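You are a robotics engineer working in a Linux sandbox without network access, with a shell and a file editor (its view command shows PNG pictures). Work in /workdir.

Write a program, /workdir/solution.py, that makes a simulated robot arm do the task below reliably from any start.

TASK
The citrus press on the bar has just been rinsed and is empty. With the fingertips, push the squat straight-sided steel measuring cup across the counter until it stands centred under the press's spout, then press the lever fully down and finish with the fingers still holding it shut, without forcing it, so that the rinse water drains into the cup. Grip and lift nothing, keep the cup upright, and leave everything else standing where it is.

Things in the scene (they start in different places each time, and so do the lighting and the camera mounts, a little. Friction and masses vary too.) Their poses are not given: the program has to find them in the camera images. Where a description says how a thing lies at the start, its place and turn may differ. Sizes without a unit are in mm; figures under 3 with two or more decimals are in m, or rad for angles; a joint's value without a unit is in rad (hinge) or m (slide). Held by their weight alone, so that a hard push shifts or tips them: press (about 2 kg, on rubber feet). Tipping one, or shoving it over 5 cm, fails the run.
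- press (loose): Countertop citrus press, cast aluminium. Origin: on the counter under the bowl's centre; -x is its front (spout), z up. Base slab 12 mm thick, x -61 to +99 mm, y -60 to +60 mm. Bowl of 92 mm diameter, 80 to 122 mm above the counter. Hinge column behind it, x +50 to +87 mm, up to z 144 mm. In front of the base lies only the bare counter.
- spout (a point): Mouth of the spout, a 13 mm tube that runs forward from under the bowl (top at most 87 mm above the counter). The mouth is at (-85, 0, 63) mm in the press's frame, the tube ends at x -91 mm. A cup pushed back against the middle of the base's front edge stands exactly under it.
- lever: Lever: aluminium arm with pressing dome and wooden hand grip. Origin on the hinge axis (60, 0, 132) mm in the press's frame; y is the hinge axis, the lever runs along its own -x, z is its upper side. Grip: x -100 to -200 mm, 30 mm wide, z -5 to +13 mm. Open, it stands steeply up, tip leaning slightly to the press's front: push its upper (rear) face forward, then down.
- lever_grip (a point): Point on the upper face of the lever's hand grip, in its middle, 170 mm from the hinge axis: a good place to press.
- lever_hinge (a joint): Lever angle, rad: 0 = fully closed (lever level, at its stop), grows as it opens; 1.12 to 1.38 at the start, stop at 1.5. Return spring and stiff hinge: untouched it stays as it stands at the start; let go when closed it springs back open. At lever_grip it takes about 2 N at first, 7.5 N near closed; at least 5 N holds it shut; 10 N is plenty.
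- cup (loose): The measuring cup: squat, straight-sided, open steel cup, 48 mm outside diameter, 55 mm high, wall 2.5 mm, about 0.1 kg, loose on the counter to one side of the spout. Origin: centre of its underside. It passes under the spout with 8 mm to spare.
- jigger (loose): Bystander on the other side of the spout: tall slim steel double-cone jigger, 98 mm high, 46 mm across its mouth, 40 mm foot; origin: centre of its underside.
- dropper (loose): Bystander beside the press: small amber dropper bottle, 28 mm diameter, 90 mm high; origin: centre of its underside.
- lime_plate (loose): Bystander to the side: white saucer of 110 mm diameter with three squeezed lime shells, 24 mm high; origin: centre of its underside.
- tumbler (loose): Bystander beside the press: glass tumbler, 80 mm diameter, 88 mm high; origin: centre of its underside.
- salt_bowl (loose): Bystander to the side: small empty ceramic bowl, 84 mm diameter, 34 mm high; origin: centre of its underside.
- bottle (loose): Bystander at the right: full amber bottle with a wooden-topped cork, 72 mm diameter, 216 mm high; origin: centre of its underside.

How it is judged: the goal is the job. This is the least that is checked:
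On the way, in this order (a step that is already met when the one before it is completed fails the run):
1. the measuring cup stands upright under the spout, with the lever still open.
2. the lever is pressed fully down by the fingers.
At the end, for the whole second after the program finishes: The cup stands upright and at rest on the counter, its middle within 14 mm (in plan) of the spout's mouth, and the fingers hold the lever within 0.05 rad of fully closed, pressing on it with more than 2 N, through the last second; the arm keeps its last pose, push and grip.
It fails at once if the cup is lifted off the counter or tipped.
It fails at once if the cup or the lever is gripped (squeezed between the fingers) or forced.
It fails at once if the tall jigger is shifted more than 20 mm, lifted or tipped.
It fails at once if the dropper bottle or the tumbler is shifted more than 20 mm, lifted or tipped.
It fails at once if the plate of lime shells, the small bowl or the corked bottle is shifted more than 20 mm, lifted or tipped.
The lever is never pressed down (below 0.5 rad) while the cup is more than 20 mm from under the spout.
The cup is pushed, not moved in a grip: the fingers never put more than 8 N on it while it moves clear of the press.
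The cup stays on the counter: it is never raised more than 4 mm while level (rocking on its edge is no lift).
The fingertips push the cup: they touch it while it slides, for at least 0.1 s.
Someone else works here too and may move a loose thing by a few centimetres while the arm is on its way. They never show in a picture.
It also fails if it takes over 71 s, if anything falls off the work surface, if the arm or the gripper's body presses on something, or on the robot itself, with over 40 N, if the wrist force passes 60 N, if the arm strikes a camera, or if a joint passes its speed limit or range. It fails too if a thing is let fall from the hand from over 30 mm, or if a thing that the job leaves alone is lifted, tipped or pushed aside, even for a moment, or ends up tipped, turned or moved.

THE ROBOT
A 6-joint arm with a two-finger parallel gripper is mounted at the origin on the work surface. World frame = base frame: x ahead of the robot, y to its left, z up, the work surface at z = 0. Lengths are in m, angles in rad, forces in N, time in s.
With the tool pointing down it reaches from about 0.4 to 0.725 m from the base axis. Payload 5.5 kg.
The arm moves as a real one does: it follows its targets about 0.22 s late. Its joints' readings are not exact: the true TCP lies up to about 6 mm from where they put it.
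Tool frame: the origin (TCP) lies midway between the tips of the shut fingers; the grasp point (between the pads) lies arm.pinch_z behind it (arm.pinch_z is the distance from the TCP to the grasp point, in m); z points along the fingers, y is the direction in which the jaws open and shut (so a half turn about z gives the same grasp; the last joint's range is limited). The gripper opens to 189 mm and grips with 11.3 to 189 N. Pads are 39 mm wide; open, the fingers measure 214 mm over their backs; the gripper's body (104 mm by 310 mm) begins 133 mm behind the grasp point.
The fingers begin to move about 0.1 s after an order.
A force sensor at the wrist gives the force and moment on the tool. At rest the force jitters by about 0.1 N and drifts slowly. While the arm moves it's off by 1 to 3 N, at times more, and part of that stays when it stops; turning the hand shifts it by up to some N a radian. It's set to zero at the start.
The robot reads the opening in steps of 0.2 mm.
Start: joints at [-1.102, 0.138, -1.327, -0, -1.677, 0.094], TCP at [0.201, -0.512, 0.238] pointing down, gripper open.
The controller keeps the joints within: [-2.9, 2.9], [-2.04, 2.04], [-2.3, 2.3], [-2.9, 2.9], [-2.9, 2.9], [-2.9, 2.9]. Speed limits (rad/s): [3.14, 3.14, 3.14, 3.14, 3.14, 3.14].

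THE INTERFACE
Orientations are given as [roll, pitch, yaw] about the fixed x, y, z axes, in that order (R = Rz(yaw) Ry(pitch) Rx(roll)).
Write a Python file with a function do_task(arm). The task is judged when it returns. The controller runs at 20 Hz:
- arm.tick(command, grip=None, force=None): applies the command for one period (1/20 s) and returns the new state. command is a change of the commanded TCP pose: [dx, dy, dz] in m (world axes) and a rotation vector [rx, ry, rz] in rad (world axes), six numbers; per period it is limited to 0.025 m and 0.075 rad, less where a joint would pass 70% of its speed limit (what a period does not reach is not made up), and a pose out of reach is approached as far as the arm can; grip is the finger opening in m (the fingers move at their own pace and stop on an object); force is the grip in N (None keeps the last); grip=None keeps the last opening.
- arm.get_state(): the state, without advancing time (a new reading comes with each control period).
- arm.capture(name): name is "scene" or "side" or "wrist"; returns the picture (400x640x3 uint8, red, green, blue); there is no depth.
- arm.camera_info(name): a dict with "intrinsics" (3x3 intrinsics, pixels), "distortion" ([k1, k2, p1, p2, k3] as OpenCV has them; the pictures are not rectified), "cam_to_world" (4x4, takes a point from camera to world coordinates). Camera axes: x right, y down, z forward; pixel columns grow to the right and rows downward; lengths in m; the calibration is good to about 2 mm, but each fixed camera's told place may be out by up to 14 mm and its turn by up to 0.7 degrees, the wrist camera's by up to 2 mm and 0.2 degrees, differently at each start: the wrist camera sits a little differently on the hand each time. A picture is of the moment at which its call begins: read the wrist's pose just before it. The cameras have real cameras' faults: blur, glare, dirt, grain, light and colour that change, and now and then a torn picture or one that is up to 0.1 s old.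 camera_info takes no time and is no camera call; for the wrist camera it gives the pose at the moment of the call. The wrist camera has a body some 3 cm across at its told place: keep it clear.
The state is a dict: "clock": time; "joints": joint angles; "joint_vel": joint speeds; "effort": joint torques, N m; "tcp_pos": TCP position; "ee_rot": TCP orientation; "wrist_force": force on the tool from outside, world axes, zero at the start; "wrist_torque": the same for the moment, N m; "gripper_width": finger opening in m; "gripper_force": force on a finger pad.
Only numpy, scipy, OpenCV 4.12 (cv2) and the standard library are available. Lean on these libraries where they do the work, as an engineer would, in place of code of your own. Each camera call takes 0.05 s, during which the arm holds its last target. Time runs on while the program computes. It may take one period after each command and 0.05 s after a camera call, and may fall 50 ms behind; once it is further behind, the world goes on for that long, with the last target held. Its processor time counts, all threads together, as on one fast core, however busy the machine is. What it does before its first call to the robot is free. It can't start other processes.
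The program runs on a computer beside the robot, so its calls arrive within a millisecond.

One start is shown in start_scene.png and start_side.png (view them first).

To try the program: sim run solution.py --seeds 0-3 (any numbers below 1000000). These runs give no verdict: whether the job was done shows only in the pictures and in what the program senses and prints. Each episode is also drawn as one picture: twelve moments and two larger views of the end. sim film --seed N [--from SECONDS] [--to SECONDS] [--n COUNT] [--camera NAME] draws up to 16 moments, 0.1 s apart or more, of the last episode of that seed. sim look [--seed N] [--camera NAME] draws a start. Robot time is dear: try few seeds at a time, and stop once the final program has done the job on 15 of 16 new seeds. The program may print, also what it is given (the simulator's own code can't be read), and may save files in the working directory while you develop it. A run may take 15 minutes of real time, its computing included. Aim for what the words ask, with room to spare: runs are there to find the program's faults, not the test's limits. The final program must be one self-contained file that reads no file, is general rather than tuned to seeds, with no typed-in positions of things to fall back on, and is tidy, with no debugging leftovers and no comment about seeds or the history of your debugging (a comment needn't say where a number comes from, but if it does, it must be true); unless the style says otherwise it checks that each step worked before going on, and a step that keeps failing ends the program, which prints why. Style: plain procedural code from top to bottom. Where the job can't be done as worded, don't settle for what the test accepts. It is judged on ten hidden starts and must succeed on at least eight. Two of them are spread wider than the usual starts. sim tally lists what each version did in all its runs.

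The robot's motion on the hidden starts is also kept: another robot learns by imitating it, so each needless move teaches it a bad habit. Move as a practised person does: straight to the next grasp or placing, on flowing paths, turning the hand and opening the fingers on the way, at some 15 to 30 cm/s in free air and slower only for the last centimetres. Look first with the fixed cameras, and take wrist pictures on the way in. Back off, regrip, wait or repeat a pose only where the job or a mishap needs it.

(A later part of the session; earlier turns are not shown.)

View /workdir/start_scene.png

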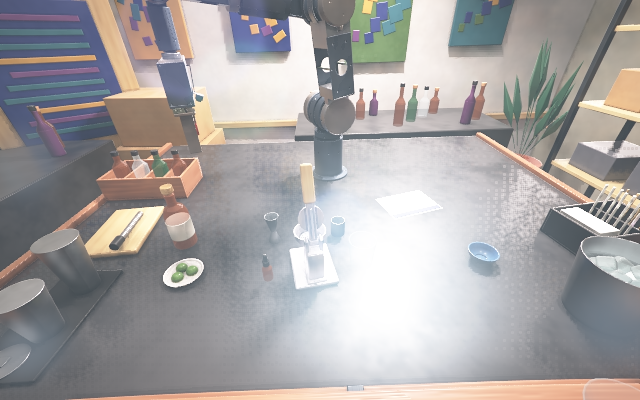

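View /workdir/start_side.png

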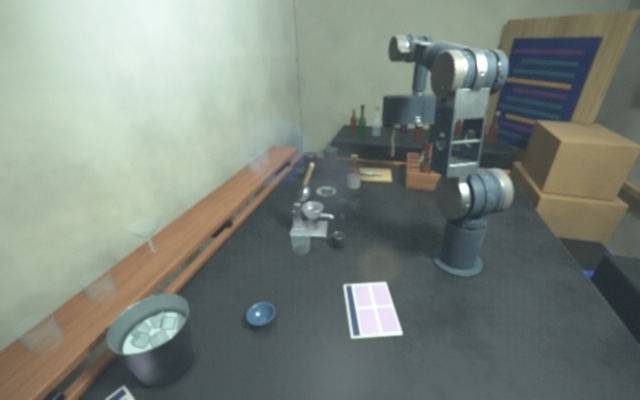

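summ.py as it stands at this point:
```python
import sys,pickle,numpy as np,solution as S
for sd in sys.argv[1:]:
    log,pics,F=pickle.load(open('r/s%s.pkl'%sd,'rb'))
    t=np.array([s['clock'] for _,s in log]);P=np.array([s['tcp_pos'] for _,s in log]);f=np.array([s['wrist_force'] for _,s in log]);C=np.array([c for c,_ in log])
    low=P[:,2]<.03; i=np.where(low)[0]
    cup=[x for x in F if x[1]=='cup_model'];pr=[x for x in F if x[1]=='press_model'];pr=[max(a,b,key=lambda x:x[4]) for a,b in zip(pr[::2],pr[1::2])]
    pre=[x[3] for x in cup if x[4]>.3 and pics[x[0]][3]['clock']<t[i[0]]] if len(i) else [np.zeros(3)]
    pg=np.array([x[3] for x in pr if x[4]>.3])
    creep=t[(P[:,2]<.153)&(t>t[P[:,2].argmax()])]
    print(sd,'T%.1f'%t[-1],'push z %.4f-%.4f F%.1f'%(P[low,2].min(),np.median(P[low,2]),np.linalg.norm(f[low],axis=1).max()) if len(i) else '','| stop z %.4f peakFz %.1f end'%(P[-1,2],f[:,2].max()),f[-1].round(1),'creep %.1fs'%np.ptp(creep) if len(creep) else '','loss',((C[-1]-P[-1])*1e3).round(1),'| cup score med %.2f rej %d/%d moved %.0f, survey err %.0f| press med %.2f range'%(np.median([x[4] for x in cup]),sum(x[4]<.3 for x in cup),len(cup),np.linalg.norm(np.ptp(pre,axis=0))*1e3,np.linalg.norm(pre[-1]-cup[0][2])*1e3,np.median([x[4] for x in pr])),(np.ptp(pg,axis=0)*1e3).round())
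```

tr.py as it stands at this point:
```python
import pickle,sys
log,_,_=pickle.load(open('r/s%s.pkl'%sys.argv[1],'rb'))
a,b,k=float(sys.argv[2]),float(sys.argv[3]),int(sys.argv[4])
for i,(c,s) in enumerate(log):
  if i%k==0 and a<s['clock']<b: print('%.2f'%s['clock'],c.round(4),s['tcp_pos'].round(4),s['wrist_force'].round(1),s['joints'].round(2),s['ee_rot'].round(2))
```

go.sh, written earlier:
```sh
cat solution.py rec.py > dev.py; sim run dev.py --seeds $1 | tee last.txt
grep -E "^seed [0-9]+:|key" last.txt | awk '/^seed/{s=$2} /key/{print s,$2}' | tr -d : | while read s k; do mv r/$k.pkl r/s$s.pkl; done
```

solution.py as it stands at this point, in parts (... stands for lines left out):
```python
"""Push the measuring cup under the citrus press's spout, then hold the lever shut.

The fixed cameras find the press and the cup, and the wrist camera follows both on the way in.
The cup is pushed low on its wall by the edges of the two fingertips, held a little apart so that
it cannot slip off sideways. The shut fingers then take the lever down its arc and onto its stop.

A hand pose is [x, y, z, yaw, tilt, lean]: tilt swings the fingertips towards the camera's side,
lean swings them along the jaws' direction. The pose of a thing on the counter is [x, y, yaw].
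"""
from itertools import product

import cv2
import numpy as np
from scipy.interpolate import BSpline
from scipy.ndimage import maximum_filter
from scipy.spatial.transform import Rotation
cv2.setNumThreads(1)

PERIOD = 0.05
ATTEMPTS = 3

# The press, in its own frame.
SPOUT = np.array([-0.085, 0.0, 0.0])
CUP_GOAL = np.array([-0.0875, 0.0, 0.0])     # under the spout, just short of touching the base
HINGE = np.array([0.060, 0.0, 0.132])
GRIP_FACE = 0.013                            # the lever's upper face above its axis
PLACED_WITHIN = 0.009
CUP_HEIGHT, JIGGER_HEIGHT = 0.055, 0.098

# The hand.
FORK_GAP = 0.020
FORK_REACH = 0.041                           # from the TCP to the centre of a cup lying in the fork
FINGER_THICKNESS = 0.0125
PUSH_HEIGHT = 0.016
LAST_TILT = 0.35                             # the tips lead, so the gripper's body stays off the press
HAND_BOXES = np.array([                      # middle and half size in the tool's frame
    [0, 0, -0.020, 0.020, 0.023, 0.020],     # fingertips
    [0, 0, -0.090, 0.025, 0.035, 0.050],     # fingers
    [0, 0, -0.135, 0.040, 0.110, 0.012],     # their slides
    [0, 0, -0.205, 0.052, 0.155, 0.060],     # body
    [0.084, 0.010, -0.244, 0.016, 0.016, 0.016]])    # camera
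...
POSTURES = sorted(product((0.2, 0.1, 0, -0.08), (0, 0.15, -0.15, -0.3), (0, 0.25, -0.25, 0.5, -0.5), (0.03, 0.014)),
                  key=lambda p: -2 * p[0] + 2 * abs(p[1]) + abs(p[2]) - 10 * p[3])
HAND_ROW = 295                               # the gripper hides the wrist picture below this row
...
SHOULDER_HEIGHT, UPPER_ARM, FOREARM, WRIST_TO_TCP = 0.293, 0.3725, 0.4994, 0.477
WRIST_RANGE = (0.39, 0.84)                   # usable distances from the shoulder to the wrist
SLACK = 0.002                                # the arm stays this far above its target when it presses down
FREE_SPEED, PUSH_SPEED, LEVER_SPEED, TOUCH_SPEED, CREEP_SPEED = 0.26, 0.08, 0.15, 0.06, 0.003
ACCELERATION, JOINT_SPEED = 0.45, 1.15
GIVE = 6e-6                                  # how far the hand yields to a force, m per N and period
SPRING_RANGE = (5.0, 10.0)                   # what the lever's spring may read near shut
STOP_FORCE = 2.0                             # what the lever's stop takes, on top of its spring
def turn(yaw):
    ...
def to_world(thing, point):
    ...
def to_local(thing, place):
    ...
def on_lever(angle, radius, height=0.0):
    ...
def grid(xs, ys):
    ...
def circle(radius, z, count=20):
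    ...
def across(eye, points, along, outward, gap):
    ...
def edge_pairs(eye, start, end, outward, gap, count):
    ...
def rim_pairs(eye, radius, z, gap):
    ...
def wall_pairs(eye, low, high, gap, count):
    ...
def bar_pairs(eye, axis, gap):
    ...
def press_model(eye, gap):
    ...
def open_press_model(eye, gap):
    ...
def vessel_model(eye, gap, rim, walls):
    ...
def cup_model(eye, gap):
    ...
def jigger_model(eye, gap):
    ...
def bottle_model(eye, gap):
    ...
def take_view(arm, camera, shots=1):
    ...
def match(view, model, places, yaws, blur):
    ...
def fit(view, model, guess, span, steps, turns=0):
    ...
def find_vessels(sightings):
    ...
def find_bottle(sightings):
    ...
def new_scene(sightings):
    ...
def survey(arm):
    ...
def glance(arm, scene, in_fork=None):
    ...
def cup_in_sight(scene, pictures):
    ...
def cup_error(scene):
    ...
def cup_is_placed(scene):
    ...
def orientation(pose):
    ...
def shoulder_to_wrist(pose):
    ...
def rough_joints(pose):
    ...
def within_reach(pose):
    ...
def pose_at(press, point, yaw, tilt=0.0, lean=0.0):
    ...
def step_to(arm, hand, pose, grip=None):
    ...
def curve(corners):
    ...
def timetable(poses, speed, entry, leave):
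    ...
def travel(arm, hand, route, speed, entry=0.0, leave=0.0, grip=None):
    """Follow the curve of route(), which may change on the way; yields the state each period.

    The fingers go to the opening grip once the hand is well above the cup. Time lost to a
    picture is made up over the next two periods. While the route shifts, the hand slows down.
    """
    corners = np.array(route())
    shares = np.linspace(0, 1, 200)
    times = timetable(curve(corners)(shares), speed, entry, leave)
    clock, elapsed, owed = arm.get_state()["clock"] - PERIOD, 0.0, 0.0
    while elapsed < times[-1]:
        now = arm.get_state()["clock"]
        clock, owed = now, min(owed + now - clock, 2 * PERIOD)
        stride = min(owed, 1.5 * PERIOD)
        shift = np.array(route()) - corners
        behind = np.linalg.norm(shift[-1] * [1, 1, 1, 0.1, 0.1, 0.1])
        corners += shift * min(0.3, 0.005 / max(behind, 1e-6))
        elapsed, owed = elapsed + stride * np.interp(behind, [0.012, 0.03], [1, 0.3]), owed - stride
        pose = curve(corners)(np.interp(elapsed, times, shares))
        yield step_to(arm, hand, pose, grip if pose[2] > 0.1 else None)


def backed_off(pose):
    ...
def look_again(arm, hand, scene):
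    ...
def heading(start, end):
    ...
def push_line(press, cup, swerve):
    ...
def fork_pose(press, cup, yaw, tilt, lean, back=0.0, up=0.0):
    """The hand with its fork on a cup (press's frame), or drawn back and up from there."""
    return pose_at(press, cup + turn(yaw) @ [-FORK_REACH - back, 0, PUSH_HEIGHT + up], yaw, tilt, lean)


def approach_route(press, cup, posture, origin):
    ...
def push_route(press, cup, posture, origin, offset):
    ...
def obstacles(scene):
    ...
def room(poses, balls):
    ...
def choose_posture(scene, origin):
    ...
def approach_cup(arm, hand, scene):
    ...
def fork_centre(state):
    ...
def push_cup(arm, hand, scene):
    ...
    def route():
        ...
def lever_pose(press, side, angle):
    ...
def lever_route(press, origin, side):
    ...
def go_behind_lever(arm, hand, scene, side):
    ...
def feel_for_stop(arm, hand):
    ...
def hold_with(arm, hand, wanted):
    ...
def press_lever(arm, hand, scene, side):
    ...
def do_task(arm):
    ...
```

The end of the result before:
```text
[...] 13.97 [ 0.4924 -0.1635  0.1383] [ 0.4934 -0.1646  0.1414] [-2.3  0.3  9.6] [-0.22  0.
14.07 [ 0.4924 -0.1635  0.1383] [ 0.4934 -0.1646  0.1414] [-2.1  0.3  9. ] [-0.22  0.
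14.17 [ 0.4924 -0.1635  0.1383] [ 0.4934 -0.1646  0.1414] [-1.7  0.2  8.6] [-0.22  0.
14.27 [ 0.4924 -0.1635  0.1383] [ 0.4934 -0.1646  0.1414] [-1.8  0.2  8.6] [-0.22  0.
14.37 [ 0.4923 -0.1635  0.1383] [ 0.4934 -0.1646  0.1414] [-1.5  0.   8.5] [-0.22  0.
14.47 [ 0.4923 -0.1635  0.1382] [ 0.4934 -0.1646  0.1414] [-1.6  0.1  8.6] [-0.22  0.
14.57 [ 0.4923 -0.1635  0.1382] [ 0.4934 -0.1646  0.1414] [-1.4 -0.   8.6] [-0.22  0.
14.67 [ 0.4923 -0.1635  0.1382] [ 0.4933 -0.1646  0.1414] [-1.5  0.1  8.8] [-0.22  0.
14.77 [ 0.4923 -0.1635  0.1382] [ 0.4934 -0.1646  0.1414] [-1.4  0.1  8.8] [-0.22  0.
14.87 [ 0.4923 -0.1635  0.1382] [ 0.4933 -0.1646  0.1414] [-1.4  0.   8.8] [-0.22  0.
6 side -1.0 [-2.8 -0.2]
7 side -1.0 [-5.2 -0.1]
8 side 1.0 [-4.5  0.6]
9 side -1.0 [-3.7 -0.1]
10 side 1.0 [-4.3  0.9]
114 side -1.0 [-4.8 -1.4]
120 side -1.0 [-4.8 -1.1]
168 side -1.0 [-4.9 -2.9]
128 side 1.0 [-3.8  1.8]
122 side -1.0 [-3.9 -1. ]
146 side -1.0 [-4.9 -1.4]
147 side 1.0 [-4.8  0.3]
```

```bash
cd /workdir; sed -i 's/-0.0875, 0.0, 0.0\])     #/-0.0865, 0.0, 0.0])     #/; s/PUSH_HEIGHT + up\]/PUSH_HEIGHT + 0.012 * abs(lean) + up]/' solution.py
cat > inj.py <<'E'
_fit2=fit;_survey=survey;OFF=[np.zeros(3)];DONE=[]
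def survey(arm):
    sc=_survey(arm);d=to_world(sc['press'],CUP_GOAL)-sc['cup'];d/=np.linalg.norm(d)
    OFF[0]=.035*(d if sc['cup'][1]>sc['press'][1] else turn(1.57)@d);sc['cup']=sc['cup']+OFF[0];DONE.clear();return sc
def fit(view,model,*a):
    p,s=_fit2(view,model,*a)
    if R.get_state()['tcp_pos'][2]<.17: DONE.append(1)
    return (p+OFF[0] if model is cup_model and not DONE else p),s
E
cp rec.py rec0.py; cat inj.py >> rec.py; bash go.sh 12,13 | grep -vE "key|printed"; mv rec0.py rec.py; python3 summ.py 12 13; python3 tr.py 13 3.5 6.5 2 | cut -c1-75;python3 tr.py 12 3 6 2 | cut -c1-75
```

```text
seed 12: ran (14.97 s, 0.37 s of it while the program computed)
  peaks (forces smoothed over 0.04 s; joint_speed as a share of its limit): {'wrist_N': 12.92, 'joint_speed': 0.34}
    Done: the cup is 3 mm from the spout's mouth and the lever is held shut with 9.2 N.
seed 13: ran (15.65 s, 0.35 s of it while the program computed)
  peaks (forces smoothed over 0.04 s; joint_speed as a share of its limit): {'wrist_N': 12.39, 'joint_speed': 0.31}
    Done: the cup is 5 mm from the spout's mouth and the lever is held shut with 9.4 N.
seed 12 drawn, picture: /workdir/pics/film_51_12.png
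seed 13 drawn, picture: /workdir/pics/film_51_13.png
2 run
12 T13.5 push z 0.0156-0.0168 F2.8 | stop z 0.1418 peakFz 12.8 end [-1.9 -0.3  9.2] creep 1.8s loss [-1.1 -0.  -2.4] | cup score med 0.59 rej 0/30 moved 5, survey err 22| press med 0.37 range [ 4.  8. 56.]
13 T14.2 push z 0.0148-0.0164 F3.5 | stop z 0.1409 peakFz 12.6 end [-1.1 -0.3  9.4] creep 1.8s loss [ 0.2 -0.4 -1.5] | cup score med 0.56 rej 4/30 moved 3, survey err 38| press med 0.45 range [ 9.  7. 79.]
3.55 [0.5297 0.0895 0.2569] [0.5002 0.0405 0.2595] [-0.1  0.4 -0.1] [ 0.33 
3.70 [0.5459 0.1166 0.253 ] [0.5187 0.073  0.257 ] [ 0.7  3.2 -2.2] [ 0.38 
3.80 [0.5624 0.1435 0.2478] [0.5302 0.0933 0.2548] [-1.7 -1.5  1. ] [ 0.41 
3.95 [0.5811 0.1763 0.2395] [0.55   0.1259 0.2498] [-1.6 -0.3  1.1] [ 0.45 
4.10 [0.597  0.2027 0.2299] [0.5697 0.1597 0.2427] [ 2.7  3.6 -1. ] [ 0.49 
4.20 [0.6134 0.2266 0.2158] [0.5816 0.18   0.2371] [-1.7  0.5 -0.5] [ 0.51 
4.35 [0.6373 0.243  0.1907] [0.602  0.2099 0.2238] [-1.8  2.9 -0.8] [ 0.53 
4.50 [0.6511 0.2458 0.1605] [0.6254 0.2315 0.2033] [ 3.3  3.2 -1.1] [ 0.54 
4.60 [0.6578 0.2422 0.1294] [0.6368 0.2407 0.1848] [2.7 3.  3.6] [ 0.53  0.
4.75 [0.6625 0.2385 0.0959] [0.6479 0.2422 0.1495] [ 0.1  1.2 -0.7] [ 0.51 
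4.90 [0.6642 0.2363 0.0718] [0.6599 0.2419 0.1177] [ 3.   0.7 -1.9] [ 0.5  
5.00 [0.6642 0.234  0.0512] [0.6635 0.2399 0.0978] [0.2 0.7 1.5] [ 0.49  0.
5.15 [0.6653 0.2426 0.0447] [0.6649 0.2365 0.0682] [ 2.5 -0.2 -1.7] [ 0.48 
5.30 [0.6659 0.2506 0.0376] [0.666  0.2385 0.0521] [ 1.5  1.  -1.5] [ 0.48 
5.40 [0.6654 0.2562 0.0268] [0.6661 0.2438 0.0454] [ 0.5 -0.7  0.5] [ 0.49 
5.55 [0.6627 0.2529 0.0168] [0.6648 0.2533 0.0332] [0.2 2.2 0.5] [ 0.5   0.
5.70 [0.6616 0.2514 0.016 ] [0.6628 0.2536 0.021 ] [ 0.8  1.2 -1.4] [ 0.51 
5.80 [0.6579 0.2452 0.016 ] [0.6608 0.2517 0.0155] [ 0.6  1.7 -1.5] [ 0.51 
5.90 [0.654  0.2387 0.016 ] [0.6594 0.2492 0.0148] [0.4 1.5 0.5] [ 0.51  0.
6.00 [0.6502 0.2321 0.016 ] [0.6568 0.2451 0.0154] [0.9 1.6 0.8] [ 0.51  0.
6.10 [0.6464 0.2255 0.016 ] [0.6535 0.2399 0.0159] [1.3 1.3 0.1] [ 0.51  0.
6.25 [0.6418 0.217  0.016 ] [0.6481 0.2312 0.0163] [0.7 0.8 0.2] [ 0.51  0.
6.35 [0.6374 0.2083 0.016 ] [0.6451 0.225  0.0163] [ 1.2  1.7 -0.4] [ 0.51 
3.02 [ 0.3163 -0.1786  0.243 ] [ 0.307  -0.223   0.2576] [-0.6 -1.9 -0.1] [
3.17 [ 0.3259 -0.1571  0.2289] [ 0.3123 -0.1935  0.2485] [ 0.3  1.2 -0.8] [
3.27 [ 0.3372 -0.14    0.2083] [ 0.3175 -0.1766  0.2404] [-1.2 -2.   0.8] [
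3.42 [ 0.3498 -0.1294  0.1748] [ 0.3312 -0.1511  0.2212] [ 0.8 -0.2  1.1] [
3.57 [ 0.3586 -0.1286  0.1438] [ 0.3449 -0.1352  0.1934] [ 1.5  1.6 -1.3] [
3.67 [ 0.3647 -0.1298  0.1142] [ 0.352  -0.13    0.1727] [0.2 0.6 3.9] [-0.
3.82 [ 0.3688 -0.1302  0.0829] [ 0.3616 -0.1281  0.1369] [-0.7  0.2  0.1] [
3.97 [ 0.3748 -0.1317  0.0695] [ 0.3679 -0.128   0.1031] [ 2.4  0.1 -2.6] [
4.07 [ 0.3844 -0.1349  0.0631] [ 0.3711 -0.1282  0.0869] [-1.5  2.8 -0.4] [
4.22 [ 0.3941 -0.1379  0.0558] [ 0.3755 -0.1289  0.0683] [-1.9  1.5 -2.2] [
4.37 [ 0.4037 -0.1407  0.0485] [ 0.3847 -0.1317  0.0581] [ 1.3  0.4 -1.1] [
4.47 [ 0.4137 -0.142   0.0365] [ 0.3914 -0.1337  0.0528] [-0.5  0.2  1.9] [
4.62 [ 0.4213 -0.1379  0.0214] [ 0.4025 -0.1361  0.0414] [ 0.1 -0.8  1. ] [
4.77 [ 0.4267 -0.1312  0.0161] [ 0.4124 -0.1349  0.0275] [ 2.   1.5 -1.3] [
4.87 [ 0.4293 -0.1266  0.016 ] [ 0.4185 -0.1335  0.0215] [ 0.5 -0.4 -0.9] [
4.97 [ 0.4318 -0.1192  0.016 ] [ 0.4236 -0.1307  0.0184] [ 0.8 -0.2  0.1] [
5.07 [ 0.4343 -0.1118  0.016 ] [ 0.4268 -0.1274  0.017 ] [ 0.4 -0.2 -0.2] [
5.17 [ 0.4368 -0.1044  0.016 ] [ 0.43   -0.1213  0.0165] [-0.2  0.9  0.1] [
5.27 [ 0.4393 -0.097   0.016 ] [ 0.4334 -0.1136  0.0165] [0.9 0.1 0.4] [-0.
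5.42 [ 0.4429 -0.0854  0.016 ] [ 0.4379 -0.1031  0.0169] [-0.5 -0.1 -0.7] [
5.57 [ 0.4461 -0.0756  0.016 ] [ 0.4427 -0.092   0.0175] [ 0.4  0.9 -0.3] [
5.67 [ 0.4492 -0.0658  0.016 ] [ 0.4457 -0.0851  0.0179] [-0.1 -1.3 -1.6] [
5.82 [ 0.4529 -0.0545  0.016 ] [ 0.4503 -0.0733  0.0183] [ 0.5 -0.4  1. ] [
5.97 [ 0.4561 -0.0446  0.016 ] [ 0.4525 -0.0609  0.0172] [1.  0.7 0.2] [-0.
```

```bash
cd /workdir; python3 - <<'E'
s=open('/workdir/solution.py').read()
def rep(a,b):
    global s
    assert s.count(a)==1,a
    s=s.replace(a,b)
rep("        elapsed, owed = elapsed + stride * np.interp(behind, [0.012, 0.03], [1, 0.3]), owed - stride\n","""        pace = np.interp(behind, [0.01, 0.025], [1, 0.2]) if hand[2] < 0.14 else 1
        elapsed, owed = elapsed + pace * stride, owed - stride
""")
rep("While the route shifts, the hand slows down.","Near the counter, the hand slows down while\n    the route is shifting.")
rep("CUP_HEIGHT, JIGGER_HEIGHT = 0.055, 0.098\n","\nCUP_HEIGHT, JIGGER_HEIGHT = 0.055, 0.098\n")
rep("The fixed cameras find the press and the cup, and the wrist camera follows both on the way in.","The fixed cameras find the press, the cup and the tall things near them; the wrist camera follows\nthe press and the cup on the way in.")
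rep("it cannot slip off sideways. The","it cannot slip off sideways (the \"fork\"). The")
open('/workdir/solution.py','w').write(s)
E
cat solution.py; awk 'length>122' solution.py; python3 -m pyflakes solution.py
```

```text
"""Push the measuring cup under the citrus press's spout, then hold the lever shut.

The fixed cameras find the press, the cup and the tall things near them; the wrist camera follows
the press and the cup on the way in.
The cup is pushed low on its wall by the edges of the two fingertips, held a little apart so that
it cannot slip off sideways (the "fork"). The shut fingers then take the lever down its arc and onto its stop.

A hand pose is [x, y, z, yaw, tilt, lean]: tilt swings the fingertips towards the camera's side,
lean swings them along the jaws' direction. The pose of a thing on the counter is [x, y, yaw].
"""
from itertools import product

import cv2
import numpy as np
from scipy.interpolate import BSpline
from scipy.ndimage import maximum_filter
from scipy.spatial.transform import Rotation

cv2.setNumThreads(1)

PERIOD = 0.05
ATTEMPTS = 3

# The press, in its own frame.
SPOUT = np.array([-0.085, 0.0, 0.0])
CUP_GOAL = np.array([-0.0865, 0.0, 0.0])     # under the spout, just short of touching the base
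HINGE = np.array([0.060, 0.0, 0.132])
GRIP_FACE = 0.013                            # the lever's upper face above its axis
PLACED_WITHIN = 0.009

CUP_HEIGHT, JIGGER_HEIGHT = 0.055, 0.098

# The hand.
FORK_GAP = 0.020
FORK_REACH = 0.041                           # from the TCP to the centre of a cup lying in the fork
FINGER_THICKNESS = 0.0125
PUSH_HEIGHT = 0.016
LAST_TILT = 0.35                             # the tips lead, so the gripper's body stays off the press
HAND_BOXES = np.array([                      # middle and half size in the tool's frame
    [0, 0, -0.020, 0.020, 0.023, 0.020],     # fingertips
    [0, 0, -0.090, 0.025, 0.035, 0.050],     # fingers
    [0, 0, -0.135, 0.040, 0.110, 0.012],     # their slides
    [0, 0, -0.205, 0.052, 0.155, 0.060],     # body
    [0.084, 0.010, -0.244, 0.016, 0.016, 0.016]])    # camera

# Ways to start the push, the plainest first: (tilt, lean, swerve of the first heading, run-up).
POSTURES = sorted(product((0.2, 0.1, 0, -0.08), (0, 0.15, -0.15, -0.3), (0, 0.25, -0.25, 0.5, -0.5), (0.03, 0.014)),
                  key=lambda p: -2 * p[0] + 2 * abs(p[1]) + abs(p[2]) - 10 * p[3])
HAND_ROW = 295                               # the gripper hides the wrist picture below this row

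# The arm.
SHOULDER_HEIGHT, UPPER_ARM, FOREARM, WRIST_TO_TCP = 0.293, 0.3725, 0.4994, 0.477
WRIST_RANGE = (0.39, 0.84)                   # usable distances from the shoulder to the wrist
SLACK = 0.002                                # the arm stays this far above its target when it presses down

FREE_SPEED, PUSH_SPEED, LEVER_SPEED, TOUCH_SPEED, CREEP_SPEED = 0.26, 0.08, 0.15, 0.06, 0.003
ACCELERATION, JOINT_SPEED = 0.45, 1.15
GIVE = 6e-6                                  # how far the hand yields to a force, m per N and period
SPRING_RANGE = (5.0, 10.0)                   # what the lever's spring may read near shut
STOP_FORCE = 2.0                             # what the lever's stop takes, on top of its spring


# ---------------------------------------------------------------- geometry

def turn(yaw):
    c, s = np.cos(yaw), np.sin(yaw)
    return np.array([[c, -s, 0], [s, c, 0], [0, 0, 1]])


def to_world(thing, point):
    return np.r_[thing[:2], 0] + turn(thing[2]) @ point


def to_local(thing, place):
    return turn(-thing[2]) @ np.r_[place[:2] - thing[:2], 0]


def on_lever(angle, radius, height=0.0):
    """A point of the lever, radius from its hinge and height above its axis, in the press's frame."""
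    c, s = np.cos(angle), np.sin(angle)
    return HINGE + [height * s - radius * c, 0, radius * s + height * c]


def grid(xs, ys):
    return np.stack(np.meshgrid(xs, ys, indexing="ij"), -1).reshape(-1, 2)


def circle(radius, z, count=20):
    angle = np.arange(count) * 2 * np.pi / count
    return np.c_[radius * np.cos(angle), radius * np.sin(angle), np.full(count, z)]


# ---------------------------------------------------------------- what the things look like
# A model is a list of (layer, weight, pairs): pairs of points, in the thing's frame, of which
# the first should look lighter (or warmer in colour) than the second when seen from `eye`.

def across(eye, points, along, outward, gap):
    """Steps of length gap that cross an edge squarely as seen from eye."""
    normal = np.cross(points - eye, along)
    return normal * (gap * np.sign(np.sum(normal * outward, 1)) / np.linalg.norm(normal, axis=1))[:, None]


def edge_pairs(eye, start, end, outward, gap, count):
    points = np.linspace(start, end, count)
    step = across(eye, points, np.subtract(end, start), outward, gap)
    return np.stack([points - step, points + step])


def rim_pairs(eye, radius, z, gap):
    rim, outward = circle(radius, z), circle(1, 0)
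    step = across(eye, rim, np.cross(outward, [0, 0, 1]), outward, 1.5 * gap)
    return np.hstack([[rim, rim - step], [rim, rim + step]])


def wall_pairs(eye, low, high, gap, count):
    """The two outlines of a dark round wall between the (radius, z) values low and high."""
    side = np.cross(eye, [0, 0, 1]) / np.hypot(*eye[:2])
    return np.hstack([edge_pairs(eye, s * low[0] + [0, 0, low[1]], s * high[0] + [0, 0, high[1]], -s, gap, count)
                      for s in (side, -side)])


def bar_pairs(eye, axis, gap):
    """Points along a bar's axis, each with the background on both sides."""
    step = across(eye, axis, axis[-1] - axis[0], (1, 1, 1), gap)
    return np.hstack([[axis, axis + step], [axis, axis - step]])


def press_model(eye, gap):
    """The light top of the base slab, inside its bevel, and the bowl's rim."""
    front, rear, side, z = -0.0595, 0.0975, 0.0585, 0.012
    slab = [edge_pairs(eye, (rear, -0.055, z), (rear, 0.055, z), (1, 0, 0), gap, 8)]
    for s in (-1, 1):
        slab.append(edge_pairs(eye, (front, s * 0.016, z), (front, s * 0.055, z), (-1, 0, 0), gap, 7))
        slab.append(edge_pairs(eye, (-0.056, s * side, z), (0.094, s * side, z), (0, s, 0), gap, 14))
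    return [("light", 1.0, np.hstack(slab)), ("light", 0.5, rim_pairs(eye, 0.043, 0.122, gap))]


def open_press_model(eye, gap):
    """The press with the wooden grip of its open lever."""
    grip = np.linspace(on_lever(1.25, 0.115), on_lever(1.25, 0.185), 5)
    return press_model(eye, gap) + [("warm", 0.5, bar_pairs(eye, grip, 0.035))]


def vessel_model(eye, gap, rim, walls):
    """A bright rim, and the dark walls under it if they are seen from the side."""
    model = [("light", 2.0, rim_pairs(eye, *rim, gap))]
    if np.hypot(*eye[:2]) > 0.7 * eye[2]:
        model.append(("light", 0.5, np.hstack([wall_pairs(eye, low, high, gap, 4) for low, high in walls])))
    return model


def cup_model(eye, gap):
    """The cup, with as much of the dark ring round its floor as shows through its mouth."""
    model = vessel_model(eye, gap, (0.022, CUP_HEIGHT), [((0.024, 0.005), (0.024, 0.045))])
    ring = rim_pairs(eye, 0.0185, 0.003, gap)[::-1]
    at_mouth = ring[1] + (eye - ring[1]) * CUP_HEIGHT / eye[2]
    shows = np.linalg.norm(at_mouth[:, :2], axis=1) < 0.0205
    if shows.any():
        model.append(("light", 2.0 * shows.mean(), ring[:, shows]))
    return model


def jigger_model(eye, gap):
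    return vessel_model(eye, gap, (0.0208, JIGGER_HEIGHT), [((0.009, 0.05), (0.02, 0.088)), ((0.019, 0.004), (0.01, 0.035))])


def bottle_model(eye, gap):
    """The bottle's amber neck and white label."""
    neck = np.linspace((0, 0, 0.125), (0, 0, 0.21), 6)
    return [("warm", 1.0, bar_pairs(eye, neck, 0.04)),
            ("light", 1.0, wall_pairs(eye, (0.036, 0.04), (0.036, 0.085), gap, 5)[::-1])]


# ---------------------------------------------------------------- finding the things

def take_view(arm, camera, shots=1):
    info = arm.camera_info(camera)
    pictures = [arm.capture(camera) for _ in range(shots)]
    picture = pictures[0] if shots == 1 else np.median(pictures, 0).astype(np.uint8)
    lens, pose = info["intrinsics"], info["cam_to_world"]
    rgb = cv2.undistort(picture, lens, info["distortion"]).astype(np.float32)
    if camera == "wrist":
        rgb = rgb[:HAND_ROW]
    grey = cv2.transform(rgb, np.full((1, 3), 1 / 3))
    grey -= 0.7 * np.percentile(grey[8:-8:8, 8:-8:8], 2)     # take off the veil of haze and glare
    grey = np.maximum(grey, 0)
    return {"matrix": lens @ np.linalg.inv(pose)[:3], "eye": pose[:3, 3], "focal": lens[0, 0],
            "light": cv2.log(grey + 12), "warm": (rgb[..., 0] - rgb[..., 2]) / (grey + 20)}


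def match(view, model, places, yaws, blur):
    """How well the model fits the view, from 0 to 1, at each yaw (rows) and place (columns)."""
    middle = np.r_[places.mean(0), 0]
    pixel = np.linalg.norm(view["eye"] - middle) / view["focal"]
    sigma = max(blur / pixel, 0.0009 / pixel, 0.6)
    parts = model(turn(-np.mean(yaws)) @ (view["eye"] - middle), max(1.5 * sigma * pixel, 0.0023))
    layers = {name: cv2.GaussianBlur(view[name], (0, 0), sigma) for name in {part[0] for part in parts}}
    origins = (places @ view["matrix"][:, :2].T + view["matrix"][:, 3]).astype(np.float32)
    scores = np.zeros((len(yaws), len(places)))
    for row, yaw in zip(scores, yaws):
        for name, weight, pairs in parts:
            offsets = (pairs.reshape(-1, 3) @ (view["matrix"][:, :3] @ turn(yaw)).T).astype(np.float32)
            u, v, w = (origins[:, i, None] + offsets[:, i] for i in range(3))
            values = cv2.remap(layers[name], u / w, v / w, cv2.INTER_LINEAR, borderValue=np.nan)
            contrast = cv2.patchNaNs(np.subtract(*np.split(values, 2, axis=1)), 0)
            row += weight * np.maximum(np.mean(contrast / (np.abs(contrast) + 0.13), axis=1), 0)
    return scores / sum(part[1] for part in parts)


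def fit(view, model, guess, span, steps, turns=0):
    """Search ever finer grids round the guess; return the best pose and its score."""
    pose = guess
    for step in steps:
        offsets = step * np.arange(-round(span / step), round(span / step) + 1)
        places = pose[:2] + grid(offsets, offsets)
        yaws = pose[2] + 12 * step * np.arange(-turns, turns + 1)
        scores = match(view, model, places, yaws, 0.5 * step)
        row, column = np.unravel_index(scores.argmax(), scores.shape)
        pose, span = np.r_[places[column], yaws[row]], 1.5 * step
    return pose, scores.max()


def find_vessels(sightings):
    """Places of the cup and the jigger in the press's frame, from (view, press pose in that view) pairs."""
    xs, ys = np.arange(-0.20, -0.06, 0.003), np.arange(-0.195, 0.196, 0.003)
    local = grid(xs, ys)
    cup_map, jigger_map = (
        sum(maximum_filter(match(view, model, press[:2] + local @ turn(press[2])[:2, :2].T, [0], 0.001)
                           .reshape(len(xs), -1), 3).ravel() for view, press in sightings)
        for model in (cup_model, jigger_model))
    # Their rims look alike, but they stand on opposite sides of the spout.
    layouts = [(cup_map * (side * local[:, 1] > 0), jigger_map * (side * local[:, 1] < -0.04)) for side in (1, -1)]
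    best = max(layouts, key=lambda maps: maps[0].max() + maps[1].max())
    return [np.r_[local[scores.argmax()], 0] for scores in best]


def find_bottle(sightings):
    """Where the tall bottle stands, as an offset from the press; it is somewhere to the press's right."""
    xs, ys = np.arange(-0.3, 0.15, 0.006), np.arange(-0.8, -0.12, 0.006)
    offsets, total = grid(xs, ys), 0
    for view, press in sightings:
        scores = match(view, bottle_model, press[:2] + offsets, [0], 0.004)[0]
        scores *= np.linalg.norm(press[:2] + offsets, axis=1) < 0.85
        total += maximum_filter(scores.reshape(len(xs), -1), 3).ravel() + 0.3 * scores
    return np.r_[offsets[total.argmax()], 0]


def new_scene(sightings):
    press = np.mean([pose for _, pose in sightings], 0)
    cup, jigger = (to_world(press, place) for place in find_vessels(sightings))
    return {"press": press, "cup": cup, "jigger": jigger, "press_fits": [], "cup_fits": []}


def survey(arm):
    """The scene as the fixed cameras show it; None if the press does not show clearly."""
    views = [take_view(arm, camera, shots=3) for camera in ("scene", "side")]
    xs, ys, yaws = np.arange(0.42, 0.84, 0.008), np.arange(-0.38, 0.38, 0.008), np.arange(-1.05, 1.06, 0.15)
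    places = grid(xs, ys)
    maps = [np.reshape([match(view, open_press_model, places, [yaw], 0.004) for yaw in yaws], (len(yaws), len(xs), -1))
            for view in views]
    # The two cameras' told poses disagree by centimetres, so each gets its own fit of the press.
    total = sum(maximum_filter(scores, (1, 7, 7)) + 0.2 * scores for scores in maps)
    k, i, j = np.unravel_index(total.argmax(), total.shape)
    fits = [fit(view, open_press_model, np.array([xs[i], ys[j], yaws[k]]), 0.054, (0.006, 0.002), 2) for view in views]
    needed = max(0.28, 0.68 * max(score for _, score in fits))
    sightings = [(view, pose) for view, (pose, score) in zip(views, fits) if score > needed]
    return {**new_scene(sightings), "to_bottle": find_bottle(sightings)} if sightings else None


def glance(arm, scene, in_fork=None):
    """Update the scene from one wrist picture; return where it shows the cup, or None.

    The cup is sought round its last place, or closely round in_fork while it is being pushed.
    Each estimate is the median of the last three fits, which outvotes a torn or late picture.
    """
    view = take_view(arm, "wrist")
    press, score = max(fit(view, press_model, scene["press"], 0.054, (0.006, 0.002, 0.0007), 2),
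                       fit(view, press_model, scene["press"], 0.006, (0.002, 0.0007), 2), key=lambda found: found[1])
    if score > 0.22:
        scene["press_fits"].append(press)
        scene["press"] = np.median(scene["press_fits"][-3:], 0)

    if in_fork is None:
        cup, score = fit(view, cup_model, scene["cup"], 0.06, (0.003, 0.001))
        nearer = (JIGGER_HEIGHT - CUP_HEIGHT) / (view["eye"][2] - CUP_HEIGHT)
        _, as_jigger = fit(view, jigger_model, cup + nearer * (view["eye"] - cup) * [1, 1, 0], 0.003, (0.001,))
        needed = max(0.32, as_jigger - 0.13)
    else:
        cup, score = fit(view, cup_model, in_fork, 0.012, (0.001,))
        needed = 0.25
    scene["cup_fits"].append(cup if score > needed else None)
    seen = [place for place in scene["cup_fits"] if place is not None]
    if seen:
        scene["cup"] = np.median(seen[-3:], 0)
    return scene["cup_fits"][-1]


def cup_in_sight(scene, pictures):
    return sum(place is not None for place in scene["cup_fits"][-pictures:]) >= 2


def cup_error(scene):
    return np.linalg.norm(to_local(scene["press"], scene["cup"]) - SPOUT)


def cup_is_placed(scene):
    return cup_in_sight(scene, 3) and cup_error(scene) < PLACED_WITHIN


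# ---------------------------------------------------------------- moving

def orientation(pose):
    return Rotation.from_euler("xyz", pose[..., [5, 4, 3]] * [1, -1, 1] + [np.pi, 0, 0])


def shoulder_to_wrist(pose):
    return pose[..., :3] - orientation(pose).apply([0, 0, WRIST_TO_TCP]) - [0, 0, SHOULDER_HEIGHT]
< truncated lines 318-355 >
...= change
    return arm.tick(np.r_[change[:3], rotation], grip=grip)


def curve(corners):
    """A smooth path from the first pose to the last, rounding the corners in between."""
    degree = min(3, len(corners) - 1)
    knots = np.r_[[0] * degree, np.linspace(0, 1, len(corners) - degree + 1), [1] * degree]
    return BSpline(knots, np.array(corners), degree)


def timetable(poses, speed, entry, leave):
    """When to pass each pose: ramping up from entry, down to leave, and easy on the joints."""
    swings = np.abs(np.diff(rough_joints(poses), axis=0)).max(1)
    lengths = np.linalg.norm(np.diff(poses, axis=0) * [1, 1, 1, 0.2, 0.2, 0.2], axis=1)
    covered = np.cumsum(lengths) - lengths / 2
    speeds = np.sqrt(np.minimum(entry ** 2 + 2 * ACCELERATION * covered,
                                leave ** 2 + ACCELERATION * (lengths.sum() - covered)))
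    return np.r_[0, np.cumsum(np.maximum(lengths / np.clip(speeds, 1e-3, speed), swings / JOINT_SPEED))]


def travel(arm, hand, route, speed, entry=0.0, leave=0.0, grip=None):
    """Follow the curve of route(), which may change on the way; yields the state each period.

    The fingers go to the opening grip once the hand is well above the cup. Time lost to a
    picture is made up over the next two periods. Near the counter, the hand slows down while
    the route is shifting.
    """
    corners = np.array(route())
    shares = np.linspace(0, 1, 200)
    times = timetable(curve(corners)(shares), speed, entry, leave)
    clock, elapsed, owed = arm.get_state()["clock"] - PERIOD, 0.0, 0.0
    while elapsed < times[-1]:
        now = arm.get_state()["clock"]
        clock, owed = now, min(owed + now - clock, 2 * PERIOD)
        stride = min(owed, 1.5 * PERIOD)
        shift = np.array(route()) - corners
        behind = np.linalg.norm(shift[-1] * [1, 1, 1, 0.1, 0.1, 0.1])
        corners += shift * min(0.3, 0.005 / max(behind, 1e-6))
        pace = np.interp(behind, [0.01, 0.025], [1, 0.2]) if hand[2] < 0.14 else 1
        elapsed, owed = elapsed + pace * stride, owed - stride
        pose = curve(corners)(np.interp(elapsed, times, shares))
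        yield step_to(arm, hand, pose, grip if pose[2] > 0.1 else None)


def backed_off(pose):
    """The pose drawn back from the cup and a little up."""
    return pose + np.r_[turn(pose[3]) @ [-0.035, 0, 0.02], 0, 0, 0]


def look_again(arm, hand, scene):
    """After a mishap: rise, view the front of the press from above and find everything afresh."""
    viewpoint = pose_at(scene["press"], [-0.18, 0, 0.25], 0.0, 0.3)
    top = max(0.27, hand[2] + 0.12)
    corners = [hand.copy(), backed_off(hand)] if hand[2] < 0.1 else [hand.copy()]
    corners += [within_reach(np.r_[pose[:2], top, pose[3:]]) for pose in (corners[-1], corners[-1], viewpoint)]
    for _ in travel(arm, hand, lambda: corners + [viewpoint], FREE_SPEED):
        pass
    for _ in range(10):
        state = step_to(arm, hand, hand)
    hand[:3] = state["tcp_pos"]
    view = take_view(arm, "wrist", shots=3)
    press, score = fit(view, press_model, scene["press"], 0.09, (0.006, 0.002, 0.0007), 5)
    if score > 0.3:
        scene.update(new_scene([(view, press)]))
    for _ in range(3):
        glance(arm, scene)


# ---------------------------------------------------------------- the cup

def heading(start, end):
    return np.arctan2(end[1] - start[1], end[0] - start[0])


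def push_line(press, cup, swerve):
    """Start and middle of the cup's way in the press's frame, bent if need be to miss the base."""
    start = to_local(press, cup)
    middle = start + turn(swerve) @ (CUP_GOAL - start) / 2
    if abs(start[1]) > 0.04:
        middle[0] = min(middle[0], -0.098 - 0.6 * max(start[0] + 0.09, 0))
    return start, middle


def fork_pose(press, cup, yaw, tilt, lean, back=0.0, up=0.0):
    """The hand with its fork on a cup (press's frame), or drawn back and up from there."""
    return pose_at(press, cup + turn(yaw) @ [-FORK_REACH - back, 0, PUSH_HEIGHT + 0.012 * abs(lean) + up], yaw, tilt, lean)


def approach_route(press, cup, posture, origin):
    """From origin, high over everything, down behind the cup and on in the direction of the push."""
    tilt, lean, swerve, run_up = posture
    start, middle = push_line(press, cup, swerve)
    yaw = heading(start, middle)
    above = fork_pose(press, start - [0.04, 0, 0], yaw, tilt + 0.15, lean, run_up + 0.01, 0.24)
    between = np.r_[(origin[:2] + above[:2]) / 2, 0.28, 0.35 * origin[3:] + 0.65 * above[3:]]
    return [origin, between, above] + [fork_pose(press, start, yaw, tilt, lean, back, up)
                                       for back, up in ((run_up, 0.12), (run_up, 0), (0.008, 0))]


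def push_route(press, cup, posture, origin, offset):
    """Through the cup at its first place to the spout; offset is how the cup lies in the fork."""
    tilt, lean, swerve, _ = posture
    start, middle = push_line(press, cup, swerve)
    first_yaw, last_yaw = heading(start, middle), heading(middle, CUP_GOAL)
    return [origin, fork_pose(press, middle, (first_yaw + last_yaw) / 2, (tilt + LAST_TILT) / 2, lean / 2),
            fork_pose(press, CUP_GOAL - turn(-press[2]) @ offset, last_yaw, LAST_TILT, 0.0)]


def obstacles(scene):
    """The tall things as balls, one per row: centre, radius and the room wanted round it."""
    press = scene["press"]
    parts = [(point, 0.012) for point in circle(0.046, 0.122, 12)]
    for angle in (1.12, 1.38):
        parts += [(on_lever(angle, 0.06), 0.048)] + [(on_lever(angle, r), 0.026) for r in np.linspace(0.1, 0.19, 4)]
    balls = [np.r_[to_world(press, point), radius, 0.008] for point, radius in parts]
    balls += [np.r_[scene["jigger"][:2], z, 0.028, 0.015] for z in (0.02, 0.055, 0.09)]
    balls += [np.r_[press[:2] + scene["to_bottle"][:2], z, radius, 0.04]
              for z, radius in ((0.04, 0.036), (0.1, 0.036), (0.15, 0.02), (0.18, 0.018), (0.205, 0.019))]
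    return np.array(balls)


def room(poses, balls):
    """The least share of the wanted room that the hand leaves at these poses; negative if it hits."""
    local = (balls[:, :3] - poses[:, None, :3]) @ orientation(poses).as_matrix()
    outside = np.maximum(np.abs(local[:, :, None] - HAND_BOXES[:, :3]) - HAND_BOXES[:, 3:], 0)
    return np.min((np.linalg.norm(outside, axis=3).min(2) - balls[:, 3]) / balls[:, 4])


def choose_posture(scene, origin):
    """The plainest posture with room to spare, else the roomiest; None if all would hit something."""
    press, cup, balls = scene["press"], scene["cup"], obstacles(scene)
    best, best_room = None, 0.0
    for posture in POSTURES:
        if posture[2] and abs(heading(*push_line(press, cup, posture[2]))) > 1.7:
            continue                         # would swing the fingers among the things beside the press
        approach = approach_route(press, cup, posture, origin)
        share = room(curve(approach)(np.linspace(0.4, 1, 16)), balls)
        if share > best_room:
            push = push_route(press, cup, posture, approach[-1], np.zeros(3))
            share = min(share, room(curve(push)(np.linspace(0, 1, 8)), balls))
        if share > best_room:
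            best, best_room = posture, share + 0.02
        if best_room > 1:
            break
    return best


def approach_cup(arm, hand, scene):
    """Bring the fork down behind the cup. Returns what went wrong, or None."""
    origin, planned_for = hand.copy(), scene["cup"][:2] - scene["press"][:2]
    moves = travel(arm, hand, lambda: approach_route(scene["press"], scene["cup"], scene["posture"], origin),
                   FREE_SPEED, leave=TOUCH_SPEED, grip=FORK_GAP)
    for count, state in enumerate(moves):
        if count % 3 == 0 and np.linalg.norm(state["tcp_pos"][:2] - scene["cup"][:2]) < 0.25:
            glance(arm, scene)
        layout = scene["cup"][:2] - scene["press"][:2]
        if len(scene["press_fits"]) > 1 and np.linalg.norm(layout - planned_for) > 0.018:
            scene["posture"], planned_for = choose_posture(scene, origin), layout
            if scene["posture"] is None:
                return "there is no room for the hand behind the cup"
        if hand[2] < 0.11 and not cup_in_sight(scene, 4):
            return "the wrist camera does not show the cup where it was expected"
        if np.linalg.norm(state["wrist_force"]) > 10:
            return "the hand met something on its way to the cup"
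    return None


def fork_centre(state):
    return to_world(np.r_[state["tcp_pos"][:2], state["ee_rot"][2]], [FORK_REACH, 0, 0])


def push_cup(arm, hand, scene):
    """Slide the cup to the spout, watching both. Returns what went wrong, or None."""
    origin, first_place, offsets = hand.copy(), scene["cup"], [np.zeros(3)]
    scene["press_fits"].clear()

    def route():
        return push_route(scene["press"], first_place, scene["posture"], origin, np.median(offsets[-5:], 0))

    for count, state in enumerate(travel(arm, hand, route, PUSH_SPEED, entry=TOUCH_SPEED)):
        if np.linalg.norm(state["wrist_force"]) > 7:
            return "the cup does not slide freely"
        if count % 3 == 2 and count > 5:
            cup = glance(arm, scene, fork_centre(state))
            if cup is not None:
                offsets.append(cup - fork_centre(state))
            if count > 15 and not cup_in_sight(scene, 5):
                return "the cup is not in front of the fingers"
    # The arm trails its target; the cup is checked while it comes to rest.
    for count in range(8):
        glance(arm, scene, fork_centre(step_to(arm, hand, hand)))
        if count >= 2 and scene["press_fits"] and cup_is_placed(scene):
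            return None
    return "the cup did not end under the spout"


# ---------------------------------------------------------------- the lever

def lever_pose(press, side, angle):
    """The shut fingers with the front edge of their tips on the grip of a lever at this angle.

    They creep a little towards the hinge on the way down, so their friction steadies the press.
    """
    edge = on_lever(angle, 0.172 + 0.003 * angle, GRIP_FACE)
    return pose_at(press, edge + [FINGER_THICKNESS, 0, 0], side * np.pi / 2)


def lever_route(press, origin, side):
    """Back from the cup, up beside the lever and round behind its grip."""
    return [origin, backed_off(origin),
            pose_at(press, [-0.10, -side * 0.095, 0.24], origin[3] - press[2], LAST_TILT),
            pose_at(press, [0.03, -side * 0.09, 0.325], side * np.pi / 2),
            pose_at(press, [0.09, -side * 0.035, 0.315], side * np.pi / 2),
            lever_pose(press, side, 1.54), lever_pose(press, side, 1.46)]


def go_behind_lever(arm, hand, scene, side):
    """Move to the lever, shutting the fingers and watching the cup. Returns what went wrong, or None."""
    origin = hand.copy()
    scene["cup_fits"].clear()
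    moves = travel(arm, hand, lambda: lever_route(scene["press"], origin, side), FREE_SPEED, leave=TOUCH_SPEED, grip=0.0)
    for count, state in enumerate(moves):
        if count % 4 == 3 and state["tcp_pos"][2] > 0.04:
            glance(arm, scene)
        if np.linalg.norm(state["wrist_force"]) > 10:
            return "the hand met something on its way to the lever"
    if not cup_in_sight(scene, 20) or cup_error(scene) > PLACED_WITHIN + 0.003:
        return "the cup is no longer under the spout"
    return None


def feel_for_stop(arm, hand):
    """Creep down until the force jumps; return the spring's force just before, or None."""
    forces = []
    while hand[2] > HINGE[2] + GRIP_FACE - 0.016:
        force = arm.get_state()["wrist_force"]
        spring = np.clip(np.median(forces[-8:]), *SPRING_RANGE) if len(forces) > 5 else SPRING_RANGE[1]
        if force[2] > spring + 1.2:
            step_to(arm, hand, hand + [0, 0, 0.17 * CREEP_SPEED, 0, 0, 0])      # take back the target's lead
            return spring
        forces.append(force[2])
        step_to(arm, hand, hand + np.r_[2 * GIVE * force[:2], -CREEP_SPEED * PERIOD, 0, 0, 0])
    return None


def hold_with(arm, hand, wanted):
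    """Yield until the fingers press straight down with the wanted force; True once that is steady."""
    steady = 0
    for _ in range(40):
        error = arm.get_state()["wrist_force"] - [0, 0, wanted]
        steady = steady + 1 if abs(error[2]) < 1.0 else 0
        if steady == 6:
            return True
        step_to(arm, hand, hand + np.r_[GIVE * error, 0, 0, 0])
    return False


def press_lever(arm, hand, scene, side):
    """Take the lever down its arc and hold it lightly on its stop. Returns what went wrong, or None."""
    arc = [hand.copy()] + [lever_pose(scene["press"], side, angle) for angle in np.linspace(1.4, 0, 14)]
    arc[-1][2] -= SLACK
    for state in travel(arm, hand, lambda: arc, LEVER_SPEED, entry=TOUCH_SPEED, leave=CREEP_SPEED):
        if np.linalg.norm(state["wrist_force"]) > 19:
            return "the lever does not go down freely"
    if state["wrist_force"][2] < 2.5:
        return "the fingers missed the lever"
    for _ in range(ATTEMPTS):
        spring = feel_for_stop(arm, hand)
        if spring is None:
            return "the lever's stop was not felt"
        if hold_with(arm, hand, spring + STOP_FORCE):
            return None
    return "the force on the lever does not settle"


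# ---------------------------------------------------------------- the job

def do_task(arm):
    state = arm.get_state()
    roll, pitch, yaw = state["ee_rot"]
    hand = np.r_[state["tcp_pos"], yaw, -pitch, roll % (2 * np.pi) - np.pi]

    for _ in range(ATTEMPTS):
        scene = survey(arm)
        if scene is not None:
            break
    else:
        print("Stopped: the fixed cameras do not show the press.")
        return

    for attempt in range(ATTEMPTS):
        trouble = None
        if attempt > 0:
            look_again(arm, hand, scene)
        if not cup_is_placed(scene):
            scene["posture"] = choose_posture(scene, hand)
            if scene["posture"] is None:
                print("Stopped: the bottle, the jigger or the press leaves no room for the hand behind the cup.")
                return
            trouble = approach_cup(arm, hand, scene) or push_cup(arm, hand, scene)
        side = 1 if hand[3] > scene["press"][2] else -1
        trouble = trouble or go_behind_lever(arm, hand, scene, side) or press_lever(arm, hand, scene, side)
        if trouble is None:
            print(f"Done: the cup is {1000 * cup_error(scene):.0f} mm from the spout's mouth and the lever is "
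                  f"held shut with {arm.get_state()['wrist_force'][2]:.1f} N.")
            return
        print(f"Attempt {attempt + 1}: {trouble}.")
    print(f"Stopped after {ATTEMPTS} attempts: {trouble}.")
    return vessel_model(eye, gap, (0.0208, JIGGER_HEIGHT), [((0.009, 0.05), (0.02, 0.088)), ((0.019, 0.004), (0.01, 0.035))])
    return pose_at(press, cup + turn(yaw) @ [-FORK_REACH - back, 0, PUSH_HEIGHT + 0.012 * abs(lean) + up], yaw, tilt, lean)
```

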